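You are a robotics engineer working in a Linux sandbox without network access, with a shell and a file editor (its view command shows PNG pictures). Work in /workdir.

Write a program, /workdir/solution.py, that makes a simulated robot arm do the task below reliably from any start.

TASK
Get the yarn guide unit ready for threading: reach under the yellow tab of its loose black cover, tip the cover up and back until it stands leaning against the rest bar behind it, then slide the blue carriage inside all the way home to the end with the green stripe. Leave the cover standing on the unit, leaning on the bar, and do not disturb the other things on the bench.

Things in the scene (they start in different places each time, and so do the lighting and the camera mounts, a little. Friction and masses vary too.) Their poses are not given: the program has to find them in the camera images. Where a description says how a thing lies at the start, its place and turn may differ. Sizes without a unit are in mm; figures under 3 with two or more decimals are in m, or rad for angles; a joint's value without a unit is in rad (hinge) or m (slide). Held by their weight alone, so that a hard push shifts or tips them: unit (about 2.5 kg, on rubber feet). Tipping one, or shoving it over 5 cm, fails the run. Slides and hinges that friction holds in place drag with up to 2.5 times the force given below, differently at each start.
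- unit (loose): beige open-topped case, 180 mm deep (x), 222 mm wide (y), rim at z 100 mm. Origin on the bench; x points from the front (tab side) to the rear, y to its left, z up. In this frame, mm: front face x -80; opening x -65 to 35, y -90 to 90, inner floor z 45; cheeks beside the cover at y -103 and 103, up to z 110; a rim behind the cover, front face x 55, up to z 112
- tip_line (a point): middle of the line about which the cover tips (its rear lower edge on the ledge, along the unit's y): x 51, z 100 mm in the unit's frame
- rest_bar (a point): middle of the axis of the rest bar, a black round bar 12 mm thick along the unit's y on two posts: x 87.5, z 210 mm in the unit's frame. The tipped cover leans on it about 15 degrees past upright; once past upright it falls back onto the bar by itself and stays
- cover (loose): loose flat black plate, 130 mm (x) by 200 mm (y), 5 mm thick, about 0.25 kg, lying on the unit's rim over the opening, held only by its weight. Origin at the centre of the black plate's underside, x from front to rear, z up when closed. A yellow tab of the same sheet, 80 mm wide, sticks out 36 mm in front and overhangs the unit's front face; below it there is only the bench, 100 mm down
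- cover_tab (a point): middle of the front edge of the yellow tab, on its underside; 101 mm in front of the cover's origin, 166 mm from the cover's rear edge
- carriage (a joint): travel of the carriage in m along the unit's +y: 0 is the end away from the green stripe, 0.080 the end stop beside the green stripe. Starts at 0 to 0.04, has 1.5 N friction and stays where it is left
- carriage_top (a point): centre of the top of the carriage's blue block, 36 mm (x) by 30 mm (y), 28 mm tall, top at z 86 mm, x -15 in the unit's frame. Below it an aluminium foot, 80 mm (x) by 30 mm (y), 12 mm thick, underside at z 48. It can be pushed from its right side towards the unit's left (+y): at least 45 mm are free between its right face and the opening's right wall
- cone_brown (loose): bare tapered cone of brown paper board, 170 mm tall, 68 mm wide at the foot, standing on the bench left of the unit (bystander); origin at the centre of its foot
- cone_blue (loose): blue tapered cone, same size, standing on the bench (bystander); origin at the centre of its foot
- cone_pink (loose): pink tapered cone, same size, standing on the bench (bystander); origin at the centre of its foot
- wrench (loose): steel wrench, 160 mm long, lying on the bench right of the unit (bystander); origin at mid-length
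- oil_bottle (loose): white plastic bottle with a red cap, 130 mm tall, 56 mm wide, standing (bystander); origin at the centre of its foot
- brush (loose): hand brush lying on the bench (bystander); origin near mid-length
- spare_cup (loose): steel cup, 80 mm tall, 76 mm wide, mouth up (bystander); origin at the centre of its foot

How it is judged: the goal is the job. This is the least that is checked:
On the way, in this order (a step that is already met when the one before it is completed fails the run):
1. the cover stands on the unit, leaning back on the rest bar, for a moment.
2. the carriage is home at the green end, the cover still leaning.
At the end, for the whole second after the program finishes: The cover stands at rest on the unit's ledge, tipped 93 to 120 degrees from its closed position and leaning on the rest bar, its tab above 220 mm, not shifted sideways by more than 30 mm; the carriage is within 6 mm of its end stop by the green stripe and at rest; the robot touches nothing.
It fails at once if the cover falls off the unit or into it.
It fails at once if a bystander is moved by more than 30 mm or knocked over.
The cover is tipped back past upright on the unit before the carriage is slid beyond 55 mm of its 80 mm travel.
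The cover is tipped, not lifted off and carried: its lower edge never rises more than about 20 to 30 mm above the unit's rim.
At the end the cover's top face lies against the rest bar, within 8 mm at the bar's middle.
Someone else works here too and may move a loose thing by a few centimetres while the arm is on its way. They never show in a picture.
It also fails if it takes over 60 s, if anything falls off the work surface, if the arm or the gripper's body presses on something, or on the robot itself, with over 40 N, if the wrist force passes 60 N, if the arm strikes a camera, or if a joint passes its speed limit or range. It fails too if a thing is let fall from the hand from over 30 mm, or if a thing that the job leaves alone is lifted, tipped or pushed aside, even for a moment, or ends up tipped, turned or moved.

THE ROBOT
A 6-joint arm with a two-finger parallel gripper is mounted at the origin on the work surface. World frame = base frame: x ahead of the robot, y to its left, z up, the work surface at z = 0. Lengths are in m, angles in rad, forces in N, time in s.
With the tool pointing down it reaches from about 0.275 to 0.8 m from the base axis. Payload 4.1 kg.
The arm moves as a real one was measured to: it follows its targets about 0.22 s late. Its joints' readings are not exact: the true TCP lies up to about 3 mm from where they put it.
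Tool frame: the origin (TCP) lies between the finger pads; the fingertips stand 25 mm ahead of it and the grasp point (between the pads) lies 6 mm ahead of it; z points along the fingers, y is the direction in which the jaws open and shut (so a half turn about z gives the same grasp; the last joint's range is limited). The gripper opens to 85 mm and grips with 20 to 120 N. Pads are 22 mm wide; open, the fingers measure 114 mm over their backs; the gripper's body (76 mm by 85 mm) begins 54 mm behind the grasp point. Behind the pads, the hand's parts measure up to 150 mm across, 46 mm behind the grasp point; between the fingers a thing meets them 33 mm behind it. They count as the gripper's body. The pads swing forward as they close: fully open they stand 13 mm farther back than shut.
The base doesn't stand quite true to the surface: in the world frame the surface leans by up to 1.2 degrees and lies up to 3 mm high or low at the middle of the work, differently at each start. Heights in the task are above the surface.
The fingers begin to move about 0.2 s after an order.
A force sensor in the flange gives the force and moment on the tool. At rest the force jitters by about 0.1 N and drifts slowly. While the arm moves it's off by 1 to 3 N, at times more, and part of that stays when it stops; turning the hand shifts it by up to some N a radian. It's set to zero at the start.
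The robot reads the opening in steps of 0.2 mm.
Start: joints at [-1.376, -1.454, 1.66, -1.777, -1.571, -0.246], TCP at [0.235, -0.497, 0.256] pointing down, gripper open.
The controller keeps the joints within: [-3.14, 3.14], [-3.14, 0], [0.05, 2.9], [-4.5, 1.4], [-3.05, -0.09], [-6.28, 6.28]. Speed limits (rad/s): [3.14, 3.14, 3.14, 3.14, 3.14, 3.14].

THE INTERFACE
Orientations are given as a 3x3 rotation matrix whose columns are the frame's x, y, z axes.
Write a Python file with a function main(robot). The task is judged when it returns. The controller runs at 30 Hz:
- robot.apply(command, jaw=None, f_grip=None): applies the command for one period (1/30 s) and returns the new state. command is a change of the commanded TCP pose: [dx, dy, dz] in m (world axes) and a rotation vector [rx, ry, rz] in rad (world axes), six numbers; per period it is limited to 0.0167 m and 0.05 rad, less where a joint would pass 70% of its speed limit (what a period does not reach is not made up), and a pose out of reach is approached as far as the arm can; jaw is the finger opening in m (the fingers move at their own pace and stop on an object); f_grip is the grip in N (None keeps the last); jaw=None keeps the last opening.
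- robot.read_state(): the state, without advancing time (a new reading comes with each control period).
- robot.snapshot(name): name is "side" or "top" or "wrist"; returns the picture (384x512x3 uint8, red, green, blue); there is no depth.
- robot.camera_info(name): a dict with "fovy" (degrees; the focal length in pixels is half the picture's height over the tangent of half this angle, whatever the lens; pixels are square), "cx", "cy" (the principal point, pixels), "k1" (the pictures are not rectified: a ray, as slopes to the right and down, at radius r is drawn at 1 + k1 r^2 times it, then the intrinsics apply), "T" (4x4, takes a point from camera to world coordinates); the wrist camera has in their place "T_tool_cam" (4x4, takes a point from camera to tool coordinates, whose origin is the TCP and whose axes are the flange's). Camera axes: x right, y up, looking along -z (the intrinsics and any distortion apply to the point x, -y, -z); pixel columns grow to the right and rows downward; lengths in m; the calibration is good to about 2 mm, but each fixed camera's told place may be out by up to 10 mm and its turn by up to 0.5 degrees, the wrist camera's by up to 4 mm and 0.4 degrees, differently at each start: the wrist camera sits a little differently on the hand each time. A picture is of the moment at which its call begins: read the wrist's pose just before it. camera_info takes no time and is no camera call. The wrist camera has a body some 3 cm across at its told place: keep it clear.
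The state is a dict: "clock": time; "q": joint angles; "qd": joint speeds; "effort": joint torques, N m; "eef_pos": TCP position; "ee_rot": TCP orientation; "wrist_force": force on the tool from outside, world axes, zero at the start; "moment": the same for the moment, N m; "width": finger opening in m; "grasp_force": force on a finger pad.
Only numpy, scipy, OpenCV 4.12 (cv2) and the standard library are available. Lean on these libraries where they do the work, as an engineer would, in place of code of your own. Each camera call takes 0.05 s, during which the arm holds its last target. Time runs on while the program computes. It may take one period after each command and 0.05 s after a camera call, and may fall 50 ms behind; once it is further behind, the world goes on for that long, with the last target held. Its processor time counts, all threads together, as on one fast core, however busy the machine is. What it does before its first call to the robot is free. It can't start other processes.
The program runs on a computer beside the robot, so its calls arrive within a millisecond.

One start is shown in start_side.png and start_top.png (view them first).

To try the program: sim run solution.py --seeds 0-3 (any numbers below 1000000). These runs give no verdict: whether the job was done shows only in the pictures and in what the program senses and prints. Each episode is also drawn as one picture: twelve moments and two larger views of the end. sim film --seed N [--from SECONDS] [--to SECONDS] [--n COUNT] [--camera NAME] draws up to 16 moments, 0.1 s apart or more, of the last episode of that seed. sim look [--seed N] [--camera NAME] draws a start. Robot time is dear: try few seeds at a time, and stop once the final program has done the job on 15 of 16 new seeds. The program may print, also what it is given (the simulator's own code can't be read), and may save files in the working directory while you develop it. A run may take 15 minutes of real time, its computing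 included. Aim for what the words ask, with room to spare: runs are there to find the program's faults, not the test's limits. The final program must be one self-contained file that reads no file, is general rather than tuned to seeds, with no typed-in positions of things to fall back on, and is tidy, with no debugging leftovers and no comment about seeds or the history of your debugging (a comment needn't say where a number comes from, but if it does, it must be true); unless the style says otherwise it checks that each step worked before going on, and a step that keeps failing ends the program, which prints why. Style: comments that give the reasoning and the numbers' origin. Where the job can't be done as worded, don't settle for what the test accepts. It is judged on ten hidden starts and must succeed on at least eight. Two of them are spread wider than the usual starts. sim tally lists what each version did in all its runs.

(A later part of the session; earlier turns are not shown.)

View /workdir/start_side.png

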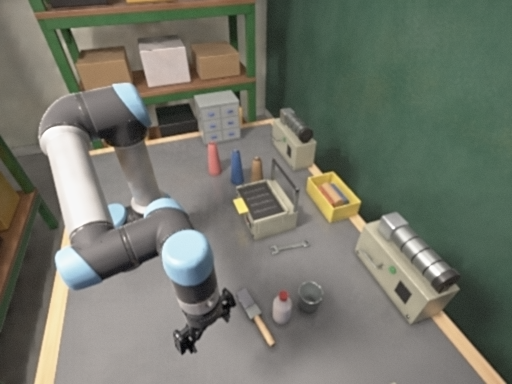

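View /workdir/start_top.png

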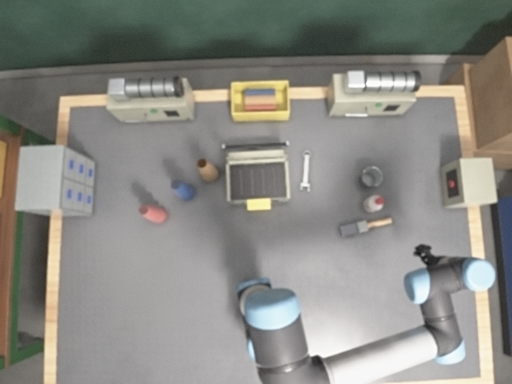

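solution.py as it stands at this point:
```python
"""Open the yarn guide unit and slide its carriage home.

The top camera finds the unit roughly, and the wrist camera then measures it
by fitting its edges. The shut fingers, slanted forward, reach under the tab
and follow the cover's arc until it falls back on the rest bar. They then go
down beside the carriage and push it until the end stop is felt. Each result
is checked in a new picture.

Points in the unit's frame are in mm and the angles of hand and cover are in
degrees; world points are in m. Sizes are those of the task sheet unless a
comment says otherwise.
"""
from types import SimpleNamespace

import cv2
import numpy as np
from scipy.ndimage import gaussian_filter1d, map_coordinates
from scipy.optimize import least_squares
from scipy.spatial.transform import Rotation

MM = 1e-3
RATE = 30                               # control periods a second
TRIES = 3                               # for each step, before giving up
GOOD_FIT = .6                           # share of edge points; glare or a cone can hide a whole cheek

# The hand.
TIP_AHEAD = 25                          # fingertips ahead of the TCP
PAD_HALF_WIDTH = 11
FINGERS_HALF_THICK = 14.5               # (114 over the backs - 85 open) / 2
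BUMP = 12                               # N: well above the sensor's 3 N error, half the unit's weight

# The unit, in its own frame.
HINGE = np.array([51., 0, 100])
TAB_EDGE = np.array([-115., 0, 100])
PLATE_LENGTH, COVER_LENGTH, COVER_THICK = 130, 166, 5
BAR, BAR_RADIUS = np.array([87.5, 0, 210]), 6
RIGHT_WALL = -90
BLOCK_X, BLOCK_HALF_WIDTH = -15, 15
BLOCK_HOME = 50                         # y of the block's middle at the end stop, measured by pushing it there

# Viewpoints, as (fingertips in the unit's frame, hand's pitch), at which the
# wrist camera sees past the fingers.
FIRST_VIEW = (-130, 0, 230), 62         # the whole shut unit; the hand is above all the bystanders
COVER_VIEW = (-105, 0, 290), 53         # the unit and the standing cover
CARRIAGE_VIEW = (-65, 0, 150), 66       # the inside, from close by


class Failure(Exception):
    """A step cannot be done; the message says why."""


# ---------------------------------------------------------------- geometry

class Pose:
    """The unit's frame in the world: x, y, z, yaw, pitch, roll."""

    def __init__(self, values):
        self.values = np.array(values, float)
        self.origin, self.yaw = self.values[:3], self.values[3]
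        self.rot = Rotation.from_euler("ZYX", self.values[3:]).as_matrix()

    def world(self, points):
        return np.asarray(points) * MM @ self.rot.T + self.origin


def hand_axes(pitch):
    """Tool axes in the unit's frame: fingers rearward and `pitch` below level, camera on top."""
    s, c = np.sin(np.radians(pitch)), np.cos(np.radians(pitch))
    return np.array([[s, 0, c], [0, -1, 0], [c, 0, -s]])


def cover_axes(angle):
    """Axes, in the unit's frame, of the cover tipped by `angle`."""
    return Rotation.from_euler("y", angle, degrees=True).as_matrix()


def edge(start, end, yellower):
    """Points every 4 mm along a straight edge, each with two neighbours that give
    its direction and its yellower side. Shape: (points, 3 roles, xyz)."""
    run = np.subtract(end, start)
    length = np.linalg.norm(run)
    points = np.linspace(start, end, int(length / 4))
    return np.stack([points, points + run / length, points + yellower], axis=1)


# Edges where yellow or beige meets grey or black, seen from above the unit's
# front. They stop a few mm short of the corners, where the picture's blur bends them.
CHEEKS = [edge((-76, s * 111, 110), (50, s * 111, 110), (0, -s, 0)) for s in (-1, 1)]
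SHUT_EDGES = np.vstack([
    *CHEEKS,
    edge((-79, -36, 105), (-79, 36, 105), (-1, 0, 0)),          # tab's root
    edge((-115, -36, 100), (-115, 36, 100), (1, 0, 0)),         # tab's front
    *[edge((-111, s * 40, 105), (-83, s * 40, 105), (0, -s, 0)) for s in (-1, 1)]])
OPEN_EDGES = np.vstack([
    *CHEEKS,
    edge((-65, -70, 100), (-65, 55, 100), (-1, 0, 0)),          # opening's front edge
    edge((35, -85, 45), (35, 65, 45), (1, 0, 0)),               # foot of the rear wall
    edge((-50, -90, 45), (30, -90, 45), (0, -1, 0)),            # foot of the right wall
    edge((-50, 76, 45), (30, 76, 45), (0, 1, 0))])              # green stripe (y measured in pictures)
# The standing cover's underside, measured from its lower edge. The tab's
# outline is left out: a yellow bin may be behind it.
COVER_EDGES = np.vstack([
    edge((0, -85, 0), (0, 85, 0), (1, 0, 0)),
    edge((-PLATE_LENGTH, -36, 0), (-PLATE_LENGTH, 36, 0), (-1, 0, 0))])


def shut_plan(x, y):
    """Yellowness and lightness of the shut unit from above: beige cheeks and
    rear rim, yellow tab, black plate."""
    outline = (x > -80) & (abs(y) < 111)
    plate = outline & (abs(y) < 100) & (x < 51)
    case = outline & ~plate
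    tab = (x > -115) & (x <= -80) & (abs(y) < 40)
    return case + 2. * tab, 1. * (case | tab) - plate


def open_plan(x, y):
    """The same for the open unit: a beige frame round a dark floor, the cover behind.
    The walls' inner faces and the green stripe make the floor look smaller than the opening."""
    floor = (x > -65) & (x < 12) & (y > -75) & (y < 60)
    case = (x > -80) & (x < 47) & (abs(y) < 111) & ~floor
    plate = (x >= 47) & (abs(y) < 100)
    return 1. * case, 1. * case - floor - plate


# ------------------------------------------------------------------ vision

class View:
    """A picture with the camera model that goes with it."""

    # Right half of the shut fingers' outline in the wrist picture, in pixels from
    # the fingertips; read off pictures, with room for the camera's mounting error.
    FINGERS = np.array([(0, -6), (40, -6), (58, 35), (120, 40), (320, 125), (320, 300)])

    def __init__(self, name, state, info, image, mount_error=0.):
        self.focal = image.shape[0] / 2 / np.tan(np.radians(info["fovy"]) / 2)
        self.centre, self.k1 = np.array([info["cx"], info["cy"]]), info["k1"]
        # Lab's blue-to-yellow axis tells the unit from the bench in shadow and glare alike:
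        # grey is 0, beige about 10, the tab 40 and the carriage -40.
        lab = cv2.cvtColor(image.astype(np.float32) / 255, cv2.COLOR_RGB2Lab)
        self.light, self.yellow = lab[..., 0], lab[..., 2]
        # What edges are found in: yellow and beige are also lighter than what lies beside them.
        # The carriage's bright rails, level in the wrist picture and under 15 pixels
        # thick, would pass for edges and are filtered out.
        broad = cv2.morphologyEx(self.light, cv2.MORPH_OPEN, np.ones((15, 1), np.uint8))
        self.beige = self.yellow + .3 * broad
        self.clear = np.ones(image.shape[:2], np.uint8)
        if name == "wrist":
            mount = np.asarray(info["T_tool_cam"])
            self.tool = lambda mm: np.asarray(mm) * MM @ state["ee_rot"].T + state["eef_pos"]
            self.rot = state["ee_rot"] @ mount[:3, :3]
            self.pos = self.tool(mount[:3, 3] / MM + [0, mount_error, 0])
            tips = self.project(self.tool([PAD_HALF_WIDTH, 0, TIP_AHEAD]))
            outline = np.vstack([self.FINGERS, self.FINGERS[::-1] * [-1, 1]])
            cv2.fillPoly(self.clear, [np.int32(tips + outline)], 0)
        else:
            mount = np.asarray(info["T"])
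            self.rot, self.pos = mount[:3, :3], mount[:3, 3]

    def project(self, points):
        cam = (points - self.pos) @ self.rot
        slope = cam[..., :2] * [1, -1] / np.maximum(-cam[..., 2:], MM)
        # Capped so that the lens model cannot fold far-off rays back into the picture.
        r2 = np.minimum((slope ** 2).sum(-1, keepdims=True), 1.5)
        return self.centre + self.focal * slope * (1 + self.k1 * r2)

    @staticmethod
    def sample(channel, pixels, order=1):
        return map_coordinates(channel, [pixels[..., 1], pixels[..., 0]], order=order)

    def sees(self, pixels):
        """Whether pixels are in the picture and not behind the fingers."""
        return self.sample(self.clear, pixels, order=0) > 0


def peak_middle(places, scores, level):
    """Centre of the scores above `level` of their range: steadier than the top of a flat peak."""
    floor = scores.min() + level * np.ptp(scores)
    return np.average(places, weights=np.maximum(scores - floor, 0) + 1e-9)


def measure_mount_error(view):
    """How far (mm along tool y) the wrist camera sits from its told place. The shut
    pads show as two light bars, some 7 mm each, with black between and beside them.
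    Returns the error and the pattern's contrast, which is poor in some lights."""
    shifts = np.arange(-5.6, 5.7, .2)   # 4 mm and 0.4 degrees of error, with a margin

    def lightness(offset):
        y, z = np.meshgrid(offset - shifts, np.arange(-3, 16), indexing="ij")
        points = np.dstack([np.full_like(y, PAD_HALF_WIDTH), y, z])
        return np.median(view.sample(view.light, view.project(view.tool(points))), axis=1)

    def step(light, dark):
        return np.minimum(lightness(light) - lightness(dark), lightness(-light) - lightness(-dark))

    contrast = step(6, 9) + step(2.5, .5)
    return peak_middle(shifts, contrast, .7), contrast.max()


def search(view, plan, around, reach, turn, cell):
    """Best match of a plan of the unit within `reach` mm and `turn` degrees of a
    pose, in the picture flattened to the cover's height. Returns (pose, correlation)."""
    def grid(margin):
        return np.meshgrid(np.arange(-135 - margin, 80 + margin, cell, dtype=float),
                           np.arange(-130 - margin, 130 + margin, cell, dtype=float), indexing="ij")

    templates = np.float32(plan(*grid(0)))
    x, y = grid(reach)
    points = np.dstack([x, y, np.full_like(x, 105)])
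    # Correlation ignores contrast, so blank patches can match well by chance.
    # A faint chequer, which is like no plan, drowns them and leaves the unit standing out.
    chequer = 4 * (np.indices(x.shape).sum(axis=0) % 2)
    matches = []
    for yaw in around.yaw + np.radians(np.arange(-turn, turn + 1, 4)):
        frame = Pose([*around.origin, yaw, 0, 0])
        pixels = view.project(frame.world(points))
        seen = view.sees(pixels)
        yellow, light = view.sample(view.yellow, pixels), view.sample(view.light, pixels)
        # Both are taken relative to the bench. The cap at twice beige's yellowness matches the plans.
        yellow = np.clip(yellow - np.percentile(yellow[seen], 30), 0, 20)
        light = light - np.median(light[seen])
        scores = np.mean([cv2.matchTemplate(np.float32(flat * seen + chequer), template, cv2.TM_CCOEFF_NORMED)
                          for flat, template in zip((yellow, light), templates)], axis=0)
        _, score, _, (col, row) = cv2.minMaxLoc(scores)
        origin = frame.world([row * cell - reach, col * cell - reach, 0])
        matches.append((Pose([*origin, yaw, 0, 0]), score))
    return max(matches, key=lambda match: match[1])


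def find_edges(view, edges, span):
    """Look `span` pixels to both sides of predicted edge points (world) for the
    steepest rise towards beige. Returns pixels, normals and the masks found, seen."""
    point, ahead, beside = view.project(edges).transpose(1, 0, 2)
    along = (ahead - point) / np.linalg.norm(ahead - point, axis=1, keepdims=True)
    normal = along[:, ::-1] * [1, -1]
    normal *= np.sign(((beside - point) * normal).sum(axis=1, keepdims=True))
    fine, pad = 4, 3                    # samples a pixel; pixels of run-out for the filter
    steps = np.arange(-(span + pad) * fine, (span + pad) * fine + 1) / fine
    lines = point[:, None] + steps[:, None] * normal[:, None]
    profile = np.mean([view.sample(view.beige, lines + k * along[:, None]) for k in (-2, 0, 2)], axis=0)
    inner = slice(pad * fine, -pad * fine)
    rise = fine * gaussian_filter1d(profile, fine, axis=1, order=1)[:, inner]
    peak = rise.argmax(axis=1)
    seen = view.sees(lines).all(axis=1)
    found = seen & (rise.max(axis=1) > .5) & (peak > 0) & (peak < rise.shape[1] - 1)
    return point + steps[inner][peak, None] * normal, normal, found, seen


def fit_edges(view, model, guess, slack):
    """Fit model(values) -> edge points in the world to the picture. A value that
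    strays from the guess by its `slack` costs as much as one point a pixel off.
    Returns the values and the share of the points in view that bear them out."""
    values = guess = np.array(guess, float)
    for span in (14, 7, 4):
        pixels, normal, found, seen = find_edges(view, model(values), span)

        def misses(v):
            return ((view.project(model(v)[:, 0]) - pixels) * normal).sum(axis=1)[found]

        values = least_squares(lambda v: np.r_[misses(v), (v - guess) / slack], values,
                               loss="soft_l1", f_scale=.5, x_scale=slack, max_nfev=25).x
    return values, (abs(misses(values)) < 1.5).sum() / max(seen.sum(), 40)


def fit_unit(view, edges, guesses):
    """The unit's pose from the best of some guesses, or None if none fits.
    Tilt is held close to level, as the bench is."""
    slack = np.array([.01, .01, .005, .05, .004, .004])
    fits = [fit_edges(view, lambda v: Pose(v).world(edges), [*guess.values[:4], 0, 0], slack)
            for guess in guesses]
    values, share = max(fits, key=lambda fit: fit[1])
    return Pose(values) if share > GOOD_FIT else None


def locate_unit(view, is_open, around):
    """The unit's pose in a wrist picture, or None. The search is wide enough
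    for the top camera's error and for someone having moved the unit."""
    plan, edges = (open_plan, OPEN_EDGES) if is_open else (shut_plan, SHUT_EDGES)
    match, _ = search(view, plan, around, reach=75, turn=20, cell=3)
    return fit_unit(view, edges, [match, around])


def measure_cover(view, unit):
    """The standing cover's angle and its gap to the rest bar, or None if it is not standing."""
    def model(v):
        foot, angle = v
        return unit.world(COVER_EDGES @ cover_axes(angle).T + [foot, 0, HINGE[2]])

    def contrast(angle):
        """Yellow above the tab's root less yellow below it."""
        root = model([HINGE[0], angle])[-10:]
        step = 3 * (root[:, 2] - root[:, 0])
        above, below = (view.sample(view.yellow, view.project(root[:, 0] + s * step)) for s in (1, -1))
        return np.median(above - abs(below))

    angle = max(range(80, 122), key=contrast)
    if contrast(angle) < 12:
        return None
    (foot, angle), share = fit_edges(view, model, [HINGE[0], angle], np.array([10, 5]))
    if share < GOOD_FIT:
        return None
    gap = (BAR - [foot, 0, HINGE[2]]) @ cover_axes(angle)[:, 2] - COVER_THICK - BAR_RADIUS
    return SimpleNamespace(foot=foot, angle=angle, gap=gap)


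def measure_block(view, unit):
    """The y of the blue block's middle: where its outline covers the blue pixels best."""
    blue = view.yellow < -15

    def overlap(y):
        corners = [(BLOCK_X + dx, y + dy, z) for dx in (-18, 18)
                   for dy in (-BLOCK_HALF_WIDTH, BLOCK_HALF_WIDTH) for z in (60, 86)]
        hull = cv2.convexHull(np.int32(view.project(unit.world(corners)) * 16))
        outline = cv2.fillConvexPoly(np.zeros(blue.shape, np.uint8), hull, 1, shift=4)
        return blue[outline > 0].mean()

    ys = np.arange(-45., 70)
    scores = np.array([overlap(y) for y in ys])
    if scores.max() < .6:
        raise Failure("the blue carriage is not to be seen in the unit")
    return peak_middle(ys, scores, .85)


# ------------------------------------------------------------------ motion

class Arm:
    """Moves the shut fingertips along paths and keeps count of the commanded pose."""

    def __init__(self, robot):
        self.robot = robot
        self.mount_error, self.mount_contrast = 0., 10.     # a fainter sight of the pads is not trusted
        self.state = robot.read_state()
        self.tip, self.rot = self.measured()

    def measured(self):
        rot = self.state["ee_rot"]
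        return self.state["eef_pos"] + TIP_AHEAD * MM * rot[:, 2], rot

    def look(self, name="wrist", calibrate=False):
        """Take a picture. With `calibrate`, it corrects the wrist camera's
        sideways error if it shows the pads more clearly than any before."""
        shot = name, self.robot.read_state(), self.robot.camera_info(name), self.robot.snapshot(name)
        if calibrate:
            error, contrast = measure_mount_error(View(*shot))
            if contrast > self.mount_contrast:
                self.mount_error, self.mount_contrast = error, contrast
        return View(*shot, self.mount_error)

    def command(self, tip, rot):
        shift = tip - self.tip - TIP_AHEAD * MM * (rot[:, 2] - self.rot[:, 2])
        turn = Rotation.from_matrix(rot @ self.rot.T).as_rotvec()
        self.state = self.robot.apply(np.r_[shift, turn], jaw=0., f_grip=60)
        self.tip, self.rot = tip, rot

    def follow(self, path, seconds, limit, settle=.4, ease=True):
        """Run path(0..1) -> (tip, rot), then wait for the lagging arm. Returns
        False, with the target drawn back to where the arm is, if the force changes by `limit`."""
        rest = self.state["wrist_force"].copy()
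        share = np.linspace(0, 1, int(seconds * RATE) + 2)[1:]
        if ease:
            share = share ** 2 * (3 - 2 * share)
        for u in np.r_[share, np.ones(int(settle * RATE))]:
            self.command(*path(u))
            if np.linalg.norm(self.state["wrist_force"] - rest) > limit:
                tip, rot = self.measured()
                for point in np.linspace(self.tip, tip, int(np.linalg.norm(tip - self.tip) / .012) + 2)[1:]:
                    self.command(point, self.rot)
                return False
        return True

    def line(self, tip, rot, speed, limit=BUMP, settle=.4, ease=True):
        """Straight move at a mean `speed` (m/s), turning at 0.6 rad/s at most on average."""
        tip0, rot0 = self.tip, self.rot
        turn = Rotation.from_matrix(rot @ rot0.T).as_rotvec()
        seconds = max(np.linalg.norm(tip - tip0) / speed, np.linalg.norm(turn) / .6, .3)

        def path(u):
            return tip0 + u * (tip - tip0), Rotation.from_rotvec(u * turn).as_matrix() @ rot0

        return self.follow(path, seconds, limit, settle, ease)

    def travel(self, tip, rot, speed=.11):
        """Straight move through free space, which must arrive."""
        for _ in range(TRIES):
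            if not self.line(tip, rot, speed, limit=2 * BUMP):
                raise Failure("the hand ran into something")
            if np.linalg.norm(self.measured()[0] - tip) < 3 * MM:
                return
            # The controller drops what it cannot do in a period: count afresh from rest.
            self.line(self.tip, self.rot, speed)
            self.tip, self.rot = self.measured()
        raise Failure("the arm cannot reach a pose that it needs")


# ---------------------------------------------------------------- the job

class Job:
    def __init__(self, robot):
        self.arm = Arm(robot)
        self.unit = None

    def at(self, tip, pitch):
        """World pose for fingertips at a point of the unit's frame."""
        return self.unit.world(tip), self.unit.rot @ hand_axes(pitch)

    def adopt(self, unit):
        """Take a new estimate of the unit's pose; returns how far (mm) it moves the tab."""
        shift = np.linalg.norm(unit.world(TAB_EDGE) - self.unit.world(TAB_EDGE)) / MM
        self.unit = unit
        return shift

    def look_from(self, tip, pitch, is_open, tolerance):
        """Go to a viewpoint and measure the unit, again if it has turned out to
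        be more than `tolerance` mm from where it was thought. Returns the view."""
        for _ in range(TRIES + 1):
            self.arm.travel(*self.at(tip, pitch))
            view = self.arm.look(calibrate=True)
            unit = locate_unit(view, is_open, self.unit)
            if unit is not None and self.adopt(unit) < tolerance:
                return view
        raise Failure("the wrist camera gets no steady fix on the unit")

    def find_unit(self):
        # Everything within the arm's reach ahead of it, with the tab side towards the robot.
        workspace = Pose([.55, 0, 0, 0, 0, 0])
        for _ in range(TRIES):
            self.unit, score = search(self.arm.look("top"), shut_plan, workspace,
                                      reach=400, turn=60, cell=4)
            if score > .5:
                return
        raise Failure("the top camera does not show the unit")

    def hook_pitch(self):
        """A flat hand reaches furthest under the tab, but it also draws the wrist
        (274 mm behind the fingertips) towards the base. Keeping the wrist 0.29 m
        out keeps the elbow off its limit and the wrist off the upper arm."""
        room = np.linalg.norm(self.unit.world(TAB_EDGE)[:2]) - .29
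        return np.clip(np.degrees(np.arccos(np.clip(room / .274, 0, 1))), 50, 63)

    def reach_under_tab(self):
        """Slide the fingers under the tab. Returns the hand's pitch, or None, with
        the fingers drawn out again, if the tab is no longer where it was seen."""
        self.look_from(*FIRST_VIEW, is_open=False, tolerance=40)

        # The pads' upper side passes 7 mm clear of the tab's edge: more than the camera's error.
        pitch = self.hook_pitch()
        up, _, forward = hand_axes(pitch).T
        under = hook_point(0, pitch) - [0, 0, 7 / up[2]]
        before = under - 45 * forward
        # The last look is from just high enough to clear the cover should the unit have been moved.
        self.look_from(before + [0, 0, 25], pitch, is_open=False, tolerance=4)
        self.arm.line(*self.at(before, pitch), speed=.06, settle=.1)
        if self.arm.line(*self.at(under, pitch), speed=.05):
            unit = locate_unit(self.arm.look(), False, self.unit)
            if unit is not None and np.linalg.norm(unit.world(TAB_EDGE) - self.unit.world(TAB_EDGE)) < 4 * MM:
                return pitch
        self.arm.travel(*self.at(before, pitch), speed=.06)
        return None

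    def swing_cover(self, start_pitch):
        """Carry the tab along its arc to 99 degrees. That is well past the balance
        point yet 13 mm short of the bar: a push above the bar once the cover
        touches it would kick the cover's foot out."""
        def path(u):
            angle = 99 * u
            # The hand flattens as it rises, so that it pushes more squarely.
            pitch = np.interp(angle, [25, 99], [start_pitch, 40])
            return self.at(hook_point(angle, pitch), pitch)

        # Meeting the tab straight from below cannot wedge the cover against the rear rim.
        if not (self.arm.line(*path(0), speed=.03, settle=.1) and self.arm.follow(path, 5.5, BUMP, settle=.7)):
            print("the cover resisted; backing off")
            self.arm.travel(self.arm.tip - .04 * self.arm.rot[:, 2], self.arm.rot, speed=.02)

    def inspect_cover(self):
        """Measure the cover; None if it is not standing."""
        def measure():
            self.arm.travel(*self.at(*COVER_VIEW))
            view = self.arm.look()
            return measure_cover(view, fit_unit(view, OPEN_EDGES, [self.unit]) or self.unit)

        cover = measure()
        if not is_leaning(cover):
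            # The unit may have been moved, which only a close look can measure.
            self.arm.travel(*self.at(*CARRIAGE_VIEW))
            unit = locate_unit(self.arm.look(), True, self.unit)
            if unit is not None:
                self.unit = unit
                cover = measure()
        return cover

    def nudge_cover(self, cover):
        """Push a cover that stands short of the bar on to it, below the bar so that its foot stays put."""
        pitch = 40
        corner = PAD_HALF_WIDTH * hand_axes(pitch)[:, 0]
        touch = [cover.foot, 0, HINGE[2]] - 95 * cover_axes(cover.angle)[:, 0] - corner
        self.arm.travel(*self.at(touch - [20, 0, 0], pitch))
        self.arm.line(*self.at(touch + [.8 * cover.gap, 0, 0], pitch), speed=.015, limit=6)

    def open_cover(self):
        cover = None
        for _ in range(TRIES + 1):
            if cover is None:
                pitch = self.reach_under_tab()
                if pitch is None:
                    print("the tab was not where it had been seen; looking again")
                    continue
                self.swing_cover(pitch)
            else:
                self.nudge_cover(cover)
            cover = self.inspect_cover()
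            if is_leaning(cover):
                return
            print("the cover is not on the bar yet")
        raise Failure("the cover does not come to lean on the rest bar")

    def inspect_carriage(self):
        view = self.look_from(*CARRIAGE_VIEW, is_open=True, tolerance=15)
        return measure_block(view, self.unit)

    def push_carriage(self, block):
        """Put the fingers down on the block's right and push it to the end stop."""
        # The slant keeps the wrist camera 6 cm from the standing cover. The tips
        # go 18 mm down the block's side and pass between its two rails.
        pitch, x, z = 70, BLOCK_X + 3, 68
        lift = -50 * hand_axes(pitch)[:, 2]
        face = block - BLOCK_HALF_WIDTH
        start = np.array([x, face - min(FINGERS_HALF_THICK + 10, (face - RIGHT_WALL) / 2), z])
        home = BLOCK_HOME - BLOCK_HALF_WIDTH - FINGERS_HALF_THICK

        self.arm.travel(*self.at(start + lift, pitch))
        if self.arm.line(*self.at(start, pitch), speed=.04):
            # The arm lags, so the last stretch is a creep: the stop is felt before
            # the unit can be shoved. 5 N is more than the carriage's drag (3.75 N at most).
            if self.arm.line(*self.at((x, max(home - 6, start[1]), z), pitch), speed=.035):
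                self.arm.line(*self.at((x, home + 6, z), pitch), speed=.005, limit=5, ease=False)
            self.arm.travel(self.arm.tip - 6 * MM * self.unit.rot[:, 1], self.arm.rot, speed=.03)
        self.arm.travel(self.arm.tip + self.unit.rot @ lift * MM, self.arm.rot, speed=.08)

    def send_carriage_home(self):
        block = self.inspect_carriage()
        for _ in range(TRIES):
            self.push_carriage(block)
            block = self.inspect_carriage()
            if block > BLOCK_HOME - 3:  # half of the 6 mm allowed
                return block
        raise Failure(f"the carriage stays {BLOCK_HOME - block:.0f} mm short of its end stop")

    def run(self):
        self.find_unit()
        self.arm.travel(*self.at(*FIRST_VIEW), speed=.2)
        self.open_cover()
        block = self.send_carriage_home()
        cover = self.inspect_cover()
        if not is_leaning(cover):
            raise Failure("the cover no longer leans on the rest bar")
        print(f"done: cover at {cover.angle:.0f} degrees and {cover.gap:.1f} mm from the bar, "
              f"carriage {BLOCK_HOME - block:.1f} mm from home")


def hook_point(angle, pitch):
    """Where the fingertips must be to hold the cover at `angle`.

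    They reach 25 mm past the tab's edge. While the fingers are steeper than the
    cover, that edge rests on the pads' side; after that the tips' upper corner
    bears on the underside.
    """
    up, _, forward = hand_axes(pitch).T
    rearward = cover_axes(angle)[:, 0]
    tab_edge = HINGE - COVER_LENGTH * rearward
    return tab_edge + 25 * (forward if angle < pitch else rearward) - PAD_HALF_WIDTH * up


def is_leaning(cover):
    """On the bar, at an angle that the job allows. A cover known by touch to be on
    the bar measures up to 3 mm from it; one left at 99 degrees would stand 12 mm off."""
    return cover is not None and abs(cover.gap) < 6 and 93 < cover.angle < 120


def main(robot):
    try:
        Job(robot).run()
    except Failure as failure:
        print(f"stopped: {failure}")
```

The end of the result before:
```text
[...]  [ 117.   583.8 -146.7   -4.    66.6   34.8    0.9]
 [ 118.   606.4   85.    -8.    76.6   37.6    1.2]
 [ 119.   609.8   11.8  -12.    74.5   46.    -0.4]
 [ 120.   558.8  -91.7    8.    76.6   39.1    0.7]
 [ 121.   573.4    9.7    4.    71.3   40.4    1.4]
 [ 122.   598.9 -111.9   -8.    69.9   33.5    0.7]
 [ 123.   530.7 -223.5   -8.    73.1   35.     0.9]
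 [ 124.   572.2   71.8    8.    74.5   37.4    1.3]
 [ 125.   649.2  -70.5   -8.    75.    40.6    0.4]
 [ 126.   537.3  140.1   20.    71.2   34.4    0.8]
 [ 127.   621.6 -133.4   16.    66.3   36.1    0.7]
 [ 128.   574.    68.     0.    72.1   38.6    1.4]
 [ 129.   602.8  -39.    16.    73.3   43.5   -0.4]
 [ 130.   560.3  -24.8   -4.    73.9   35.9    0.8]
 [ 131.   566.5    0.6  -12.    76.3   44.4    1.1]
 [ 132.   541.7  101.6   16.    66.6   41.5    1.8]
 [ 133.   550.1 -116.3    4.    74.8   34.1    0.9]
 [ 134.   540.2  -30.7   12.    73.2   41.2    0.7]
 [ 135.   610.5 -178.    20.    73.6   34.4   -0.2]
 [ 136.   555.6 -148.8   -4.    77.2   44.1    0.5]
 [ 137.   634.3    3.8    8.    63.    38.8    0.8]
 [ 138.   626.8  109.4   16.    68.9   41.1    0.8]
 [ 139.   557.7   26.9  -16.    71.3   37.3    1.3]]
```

```bash
cd /workdir; python3 - <<'E'
s=open('solution.py').read()
def rep(a,b):
    global s
    assert s.count(a)==1,a
    s=s.replace(a,b)
rep("def fit_edges(view, model, guess, slack):","def fit_edges(view, model, guess, slack, first_span):")
rep("for span in (14, 7, 4):","for span in (first_span, 6, 4):")
rep('''    fits = [fit_edges(view, lambda v: Pose(v).world(edges), [*guess.values[:4], 0, 0], slack)
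            for guess in guesses]
''','''    # A wide first look recovers a poor guess; a narrow one keeps a good guess off neighbouring edges.
    fits = [fit_edges(view, lambda v: Pose(v).world(edges), [*guess.values[:4], 0, 0], slack, span)
            for guess in guesses for span in (6, 14)]
''')
rep("np.array([10, 5]))","np.array([10, 5]), 14)")
rep("            if score > .5:\n","            if score > .5:              # in sample pictures: the unit over 0.6, anything else under 0.5\n")
open('solution.py','w').write(s)
E
sed -i 's/^    r=np.array(p.map(top.*//' t8.py
OMP_NUM_THREADS=1 python3 t8.py | cut -c1-135
cat solution.py shim.py > dev.py; cat >> dev.py <<'E'
# emulate someone moving the unit: corrupt the believed pose just before chosen looks
_lf=Job.look_from; _n=[0]
def lf(self,*a,**k):
    _n[0]+=1
    d={1:(.035,-.025,.12),2:(-.02,.025,-.08),3:(-.025,-.02,.08)}.get(_n[0])
    if d: self.unit=Pose(self.unit.values+[d[0],d[1],0,d[2],0,0]); print('   corrupt',d)
    return _lf(self,*a,**k)
Job.look_from=lf
E
sim run dev.py --seeds 108; sim run dev.py --seeds 134
```

```text


0 top 0.76  2 | 1.00 2.2 | 0.97 1.2 | 0.98 0.3 | 1.00 1.9 g-0.1/1.00 | 0.97 1.2 b-28.1 | 0.90 1.0 b50.1 | 1.00 2.1 g-0.1/1.00 |[10, 9, 
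1 top 0.76  2 | 1.00 2.3 | 0.95 1.1 | 0.94 0.3 | 1.00 1.7 g-0.2/1.00 | 0.96 1.2 b-28.1 | 0.88 0.9 b50.2 | 0.99 2.2 g-0.2/1.00 |
2 top 0.76  2 | 0.91 2.9 | 0.91 1.1 | 0.98 0.4 | 1.00 1.5 g2.9/1.00 | 0.93 1.0 b-28.7 | 0.87 0.7 b49.4 | 1.00 1.7 g3.0/1.00 |
3 top 0.78  3 | 1.00 2.3 | 1.00 1.1 | 0.95 0.3 | 1.00 1.9 g-0.1/1.00 | 0.97 1.2 b-28.3 | 0.90 0.9 b50.1 | 0.99 2.0 g-0.0/1.00 |
4 top 0.72  2 | 1.00 2.3 | 0.93 1.2 | 0.98 0.2 | 1.00 1.8 g0.1/1.00 | 0.97 1.2 b-28.1 | 0.90 0.8 b49.9 | 1.00 2.0 g0.1/1.00 |

0 top 0.71  7 | 1.00 3.4 | 0.88 2.6 | 0.90 1.6 | 0.99 1.6 g-0.6/1.00 | 1.00 1.2 b4.4 | 0.93 1.2 b49.5 | 0.99 1.6 g-0.7/1.00 |[9, 10, -3
1 top 0.71  4 | 1.00 3.4 | 0.89 2.5 | 0.90 1.6 | 0.99 1.6 g-0.9/1.00 | 0.98 1.3 b4.6 | 0.92 1.2 b49.9 | 0.99 1.6 g-0.9/1.00 |
2 top 0.71  7 | 1.00 2.7 | 0.86 2.1 | 0.92 3.0 | 0.99 1.7 g2.1/1.00 | 0.95 1.3 b5.3 | 0.89 1.1 b49.9 | 0.99 1.7 g2.1/1.00 |
3 top 0.74  7 | 1.00 3.4 | 0.92 2.5 | 0.90 1.5 | 0.99 1.7 g-0.9/1.00 | 0.99 1.3 b4.6 | 0.92 1.2 b49.7 | 0.99 1.6 g-0.8/1.00 |
4 top 0.68  7 | 1.00 3.6 | 0.83 2.9 | 0.90 1.7 | 0.99 1.7 g-0.7/1.00 | 0.98 1.2 b4.6 | 0.92 1.2 b49.4 | 0.99 1.6 g-0.6/1.00 |

0 top 0.67  7 | 1.00 1.4 | 0.96 1.8 | 0.84 2.4 | 1.00 3.2 g0.2/1.00 | 1.00 2.5 b1.5 | 0.92 1.9 b49.8 | 1.00 3.6 g0.5/1.00 |[6, 9, -34][
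1 top 0.67  7 | 0.99 1.4 | 0.96 1.7 | 0.85 2.4 | 0.96 3.2 g0.4/1.00 | 0.99 2.4 b1.5 | 0.92 1.8 b50.2 | 0.99 3.5 g0.7/1.00 |
2 top 0.57  7 | 1.00 1.5 | 0.99 2.0 | 0.86 2.5 | 0.99 2.9 g1.5/1.00 | 0.99 2.5 b1.3 | 0.90 1.9 b49.5 | 0.99 3.4 g1.7/1.00 |
3 top 0.71  7 | 1.00 1.4 | 0.93 1.8 | 0.86 2.4 | 0.97 3.1 g0.4/1.00 | 0.98 2.5 b1.5 | 0.90 1.9 b49.9 | 0.98 3.5 g0.5/1.00 |
4 top 0.61  7 | 0.99 1.4 | 0.97 1.8 | 0.84 2.4 | 1.00 3.2 g0.3/1.00 | 1.00 2.4 b1.4 | 0.92 1.9 b49.6 | 0.98 3.5 g0.7/1.00 |

0 top 0.72  5 | 0.92 2.5 | 0.92 0.5 | 1.00 1.4 | 1.00 0.8 g-0.3/1.00 | 0.99 0.3 b-3.2 | 0.92 0.3 b49.5 | 1.00 1.3 g-0.5/1.00 |[8, 11, -
1 top 0.72  5 | 0.92 2.4 | 0.91 0.5 | 1.00 1.4 | 0.99 0.5 g-0.1/1.00 | 0.97 0.3 b-3.1 | 0.92 0.3 b49.9 | 1.00 1.2 g-0.4/1.00 |
2 top 0.72  5 | 0.90 2.8 | 0.91 0.5 | 1.00 0.9 | 0.97 0.4 g1.2/1.00 | 0.95 0.5 b-3.4 | 0.94 0.4 b49.0 | 0.98 0.8 g0.6/1.00 |
3 top 0.74  5 | 0.96 2.4 | 0.96 0.5 | 0.96 1.4 | 1.00 0.7 g-0.3/1.00 | 0.99 0.4 b-3.3 | 0.95 0.3 b49.7 | 1.00 1.3 g-0.5/1.00 |
4 top 0.69  5 | 0.91 2.8 | 0.90 0.5 | 1.00 1.2 | 0.98 0.7 g-0.1/1.00 | 0.97 0.3 b-3.1 | 0.92 0.3 b49.5 | 0.97 1.3 g-0.5/1.00 |

0 top 0.75  7 | 1.00 2.9 | 1.00 1.9 | 0.97 1.3 | 0.98 2.5 g-0.7/1.00 | 1.00 2.4 b-25.9 | 0.93 2.2 b49.5 | 0.98 2.3 g-0.4/1.00 |[9, 9, -
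1 top 0.75  7 | 1.00 2.9 | 0.96 1.8 | 0.95 1.3 | 0.96 2.5 g-0.7/1.00 | 1.00 2.4 b-25.8 | 0.93 2.2 b49.9 | 0.98 2.3 g-0.5/1.00 |
2 top 0.75  7 | 1.00 3.2 | 0.94 2.0 | 0.98 1.5 | 0.97 2.5 g0.1/1.00 | 1.00 2.4 b-25.7 | 0.93 2.2 b49.5 | 0.98 2.3 g0.2/1.00 |
3 top 0.77  7 | 1.00 2.8 | 0.99 1.9 | 0.97 1.3 | 0.98 2.5 g-0.6/1.00 | 1.00 2.4 b-25.7 | 0.93 2.2 b49.8 | 0.96 2.3 g-0.2/1.00 |
4 top 0.72  7 | 1.00 2.9 | 0.91 1.8 | 0.98 1.4 | 0.97 2.4 g-0.2/1.00 | 0.99 2.4 b-25.7 | 0.92 2.2 b49.3 | 0.98 2.3 g-0.2/0.98 |

seed 108: ran (42.13 s, 2.57 s of it while the program computed)
  peaks (forces smoothed over 0.04 s; joint_speed as a share of its limit): {'wrist_N': 9.57, 'joint_speed': 0.35}
  printed:
    top [629.1 -73.7   0.   -4.    0.    0. ] 0.65
       corrupt (0.035, -0.025, 0.12)
      4.6 fit_unit [623.  -68.9   1.8  -5.5  -0.1   0.1] [0.84, 0.99, 0.37, 0.38]
      5.8 fit_unit [622.3 -68.    0.8  -5.7  -0.1   1.1] [0.75, 0.98, 0.98, 0.98]
       corrupt (-0.02, 0.025, -0.08)
      7.5 fit_unit [627.7 -79.8 -10.6  -7.    0.   -0.8] [0.84, 0.8, 0.05, 0.05]
      8.6 fit_unit [628.7 -79.2  -9.6  -6.1  -0.9  -2.2] [0.87, 0.86, 0.87, 0.87]
     10.7 fit_unit [624.3 -74.   -2.9  -6.3  -0.3   0.1] [0.89, 0.89, 0.89, 0.89]
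    the tab was not where it had been seen; looking again
       corrupt (-0.025, -0.02, 0.08)
     13.8 fit_unit [622.7 -69.    0.7  -5.6  -0.2   1.4] [0.9, 0.99, 0.28, 0.28]
     14.7 fit_unit [622.2 -68.8   0.8  -5.7  -0.1   1.1] [0.75, 1.0, 1.0, 1.0]
     16.3 fit_unit [624.  -69.    1.   -5.7  -0.9   1.5] [0.66, 0.89, 0.89, 0.89]
     18.4 fit_unit [623.8 -69.4   1.1  -5.7  -0.8   1.5] [0.65, 0.83, 0.84, 0.84]
     27.2 fit_unit [625.1 -68.6   1.4  -6.1  -0.6   0.6] [1.0, 1.0]
     27.2 measure_cover {'foot': 46.7, 'angle': 104.4, 'gap': 1.1} [1.0]
     29.1 fit_unit [624.1 -69.5   1.5  -6.1  -0.9   0.4] [0.95, 0.95, 0.95, 0.95]
     29.1 measure_block -12.8 []
     35.9 force stop at [-12.1  20.7  68. ]
     38.9 fit_unit [624.  -69.5   1.3  -6.   -0.7   0.4] [0.9, 0.9, 0.9, 0.9]
     38.9 measure_block 49.6 []
     40.8 fit_unit [625.  -69.2   1.1  -6.1  -0.6   0.2] [0.96, 0.96]
     40.8 measure_cover {'foot': 46.9, 'angle': 104.4, 'gap': 0.9} [1.0]
    done: cover at 104 degrees and 0.9 mm from the bar, carriage 0.4 mm from home
    max elbow 2.62
seed 108 drawn, picture: /workdir/pics/film_14_108.png
1 run
seed 134: ran (50.03 s, 3.16 s of it while the program computed)
  peaks (forces smoothed over 0.04 s; joint_speed as a share of its limit): {'wrist_N': 11.63, 'joint_speed': 0.25}
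  printed:
    top [530.1 -31.1   0.    8.    0.    0. ] 0.73
       corrupt (0.035, -0.025, 0.12)
      4.8 fit_unit [537.  -22.7  -1.6   8.6   0.2  -0.1] [0.76, 0.99, 0.39, 0.44]
      6.1 fit_unit [536.7 -23.   -2.9   8.7   0.2   0. ] [0.78, 1.0, 1.0, 1.0]
       corrupt (-0.02, 0.025, -0.08)
      7.8 fit_unit [536.4 -23.   -3.7   8.7   0.3   0.3] [1.0, 0.99, 0.01, 0.08]
      8.8 fit_unit [536.2 -23.   -3.    8.7   0.4   0.5] [1.0, 1.0, 1.0, 1.0]
     10.8 fit_unit [535.9 -22.3  -2.4   8.7   0.2   0.9] [1.0, 0.75, 1.0, 1.0]
     12.9 force stop at [-107.7   -0.   109.6]
    the cover resisted; backing off
     17.2 fit_unit None [0.51, 0.51]
     17.2 measure_cover None [0.3]
     19.2 fit_unit None [0.26, 0.37, 0.53, 0.53]
    the cover is not on the bar yet
       corrupt (-0.025, -0.02, 0.08)
     21.0 fit_unit [540.6 -23.   -2.3   8.7   0.2   0. ] [1.0, 1.0, 0.28, 0.14]
     22.0 fit_unit [540.  -22.8  -3.    8.7   0.3  -0. ] [0.75, 1.0, 1.0, 1.0]
     23.5 fit_unit [539.6 -22.4  -3.    8.7   0.4   0.5] [1.0, 1.0, 1.0, 1.0]
     25.6 fit_unit [539.2 -21.8  -2.5   8.7   0.3   0.8] [1.0, 1.0, 1.0, 1.0]
     34.6 fit_unit [537.  -21.1  -2.4   8.6   0.4   0.9] [0.99, 0.99]
     34.6 measure_cover {'foot': 47.1, 'angle': 104.8, 'gap': -0.1} [1.0]
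     36.6 fit_unit [536.9 -21.9  -3.4   8.4   0.2   0.8] [0.98, 0.98, 0.98, 0.98]
     36.6 measure_block -22.2 []
     43.9 force stop at [-12.2  22.6  68. ]
     46.8 fit_unit [536.8 -21.7  -3.4   8.5   0.1   1. ] [0.92, 0.92, 0.92, 0.92]
     46.8 measure_block 49.3 []
     48.7 fit_unit [537.1 -21.3  -2.4   8.7   0.3   0.8] [0.99, 0.72]
     48.7 measure_cover {'foot': 47.3, 'angle': 104.9, 'gap': -0.4} [1.0]
    done: cover at 105 degrees and -0.4 mm from the bar, carriage 0.7 mm from home
    max elbow 2.66
seed 134 drawn, picture: /workdir/pics/film_15_134.png
1 run
```

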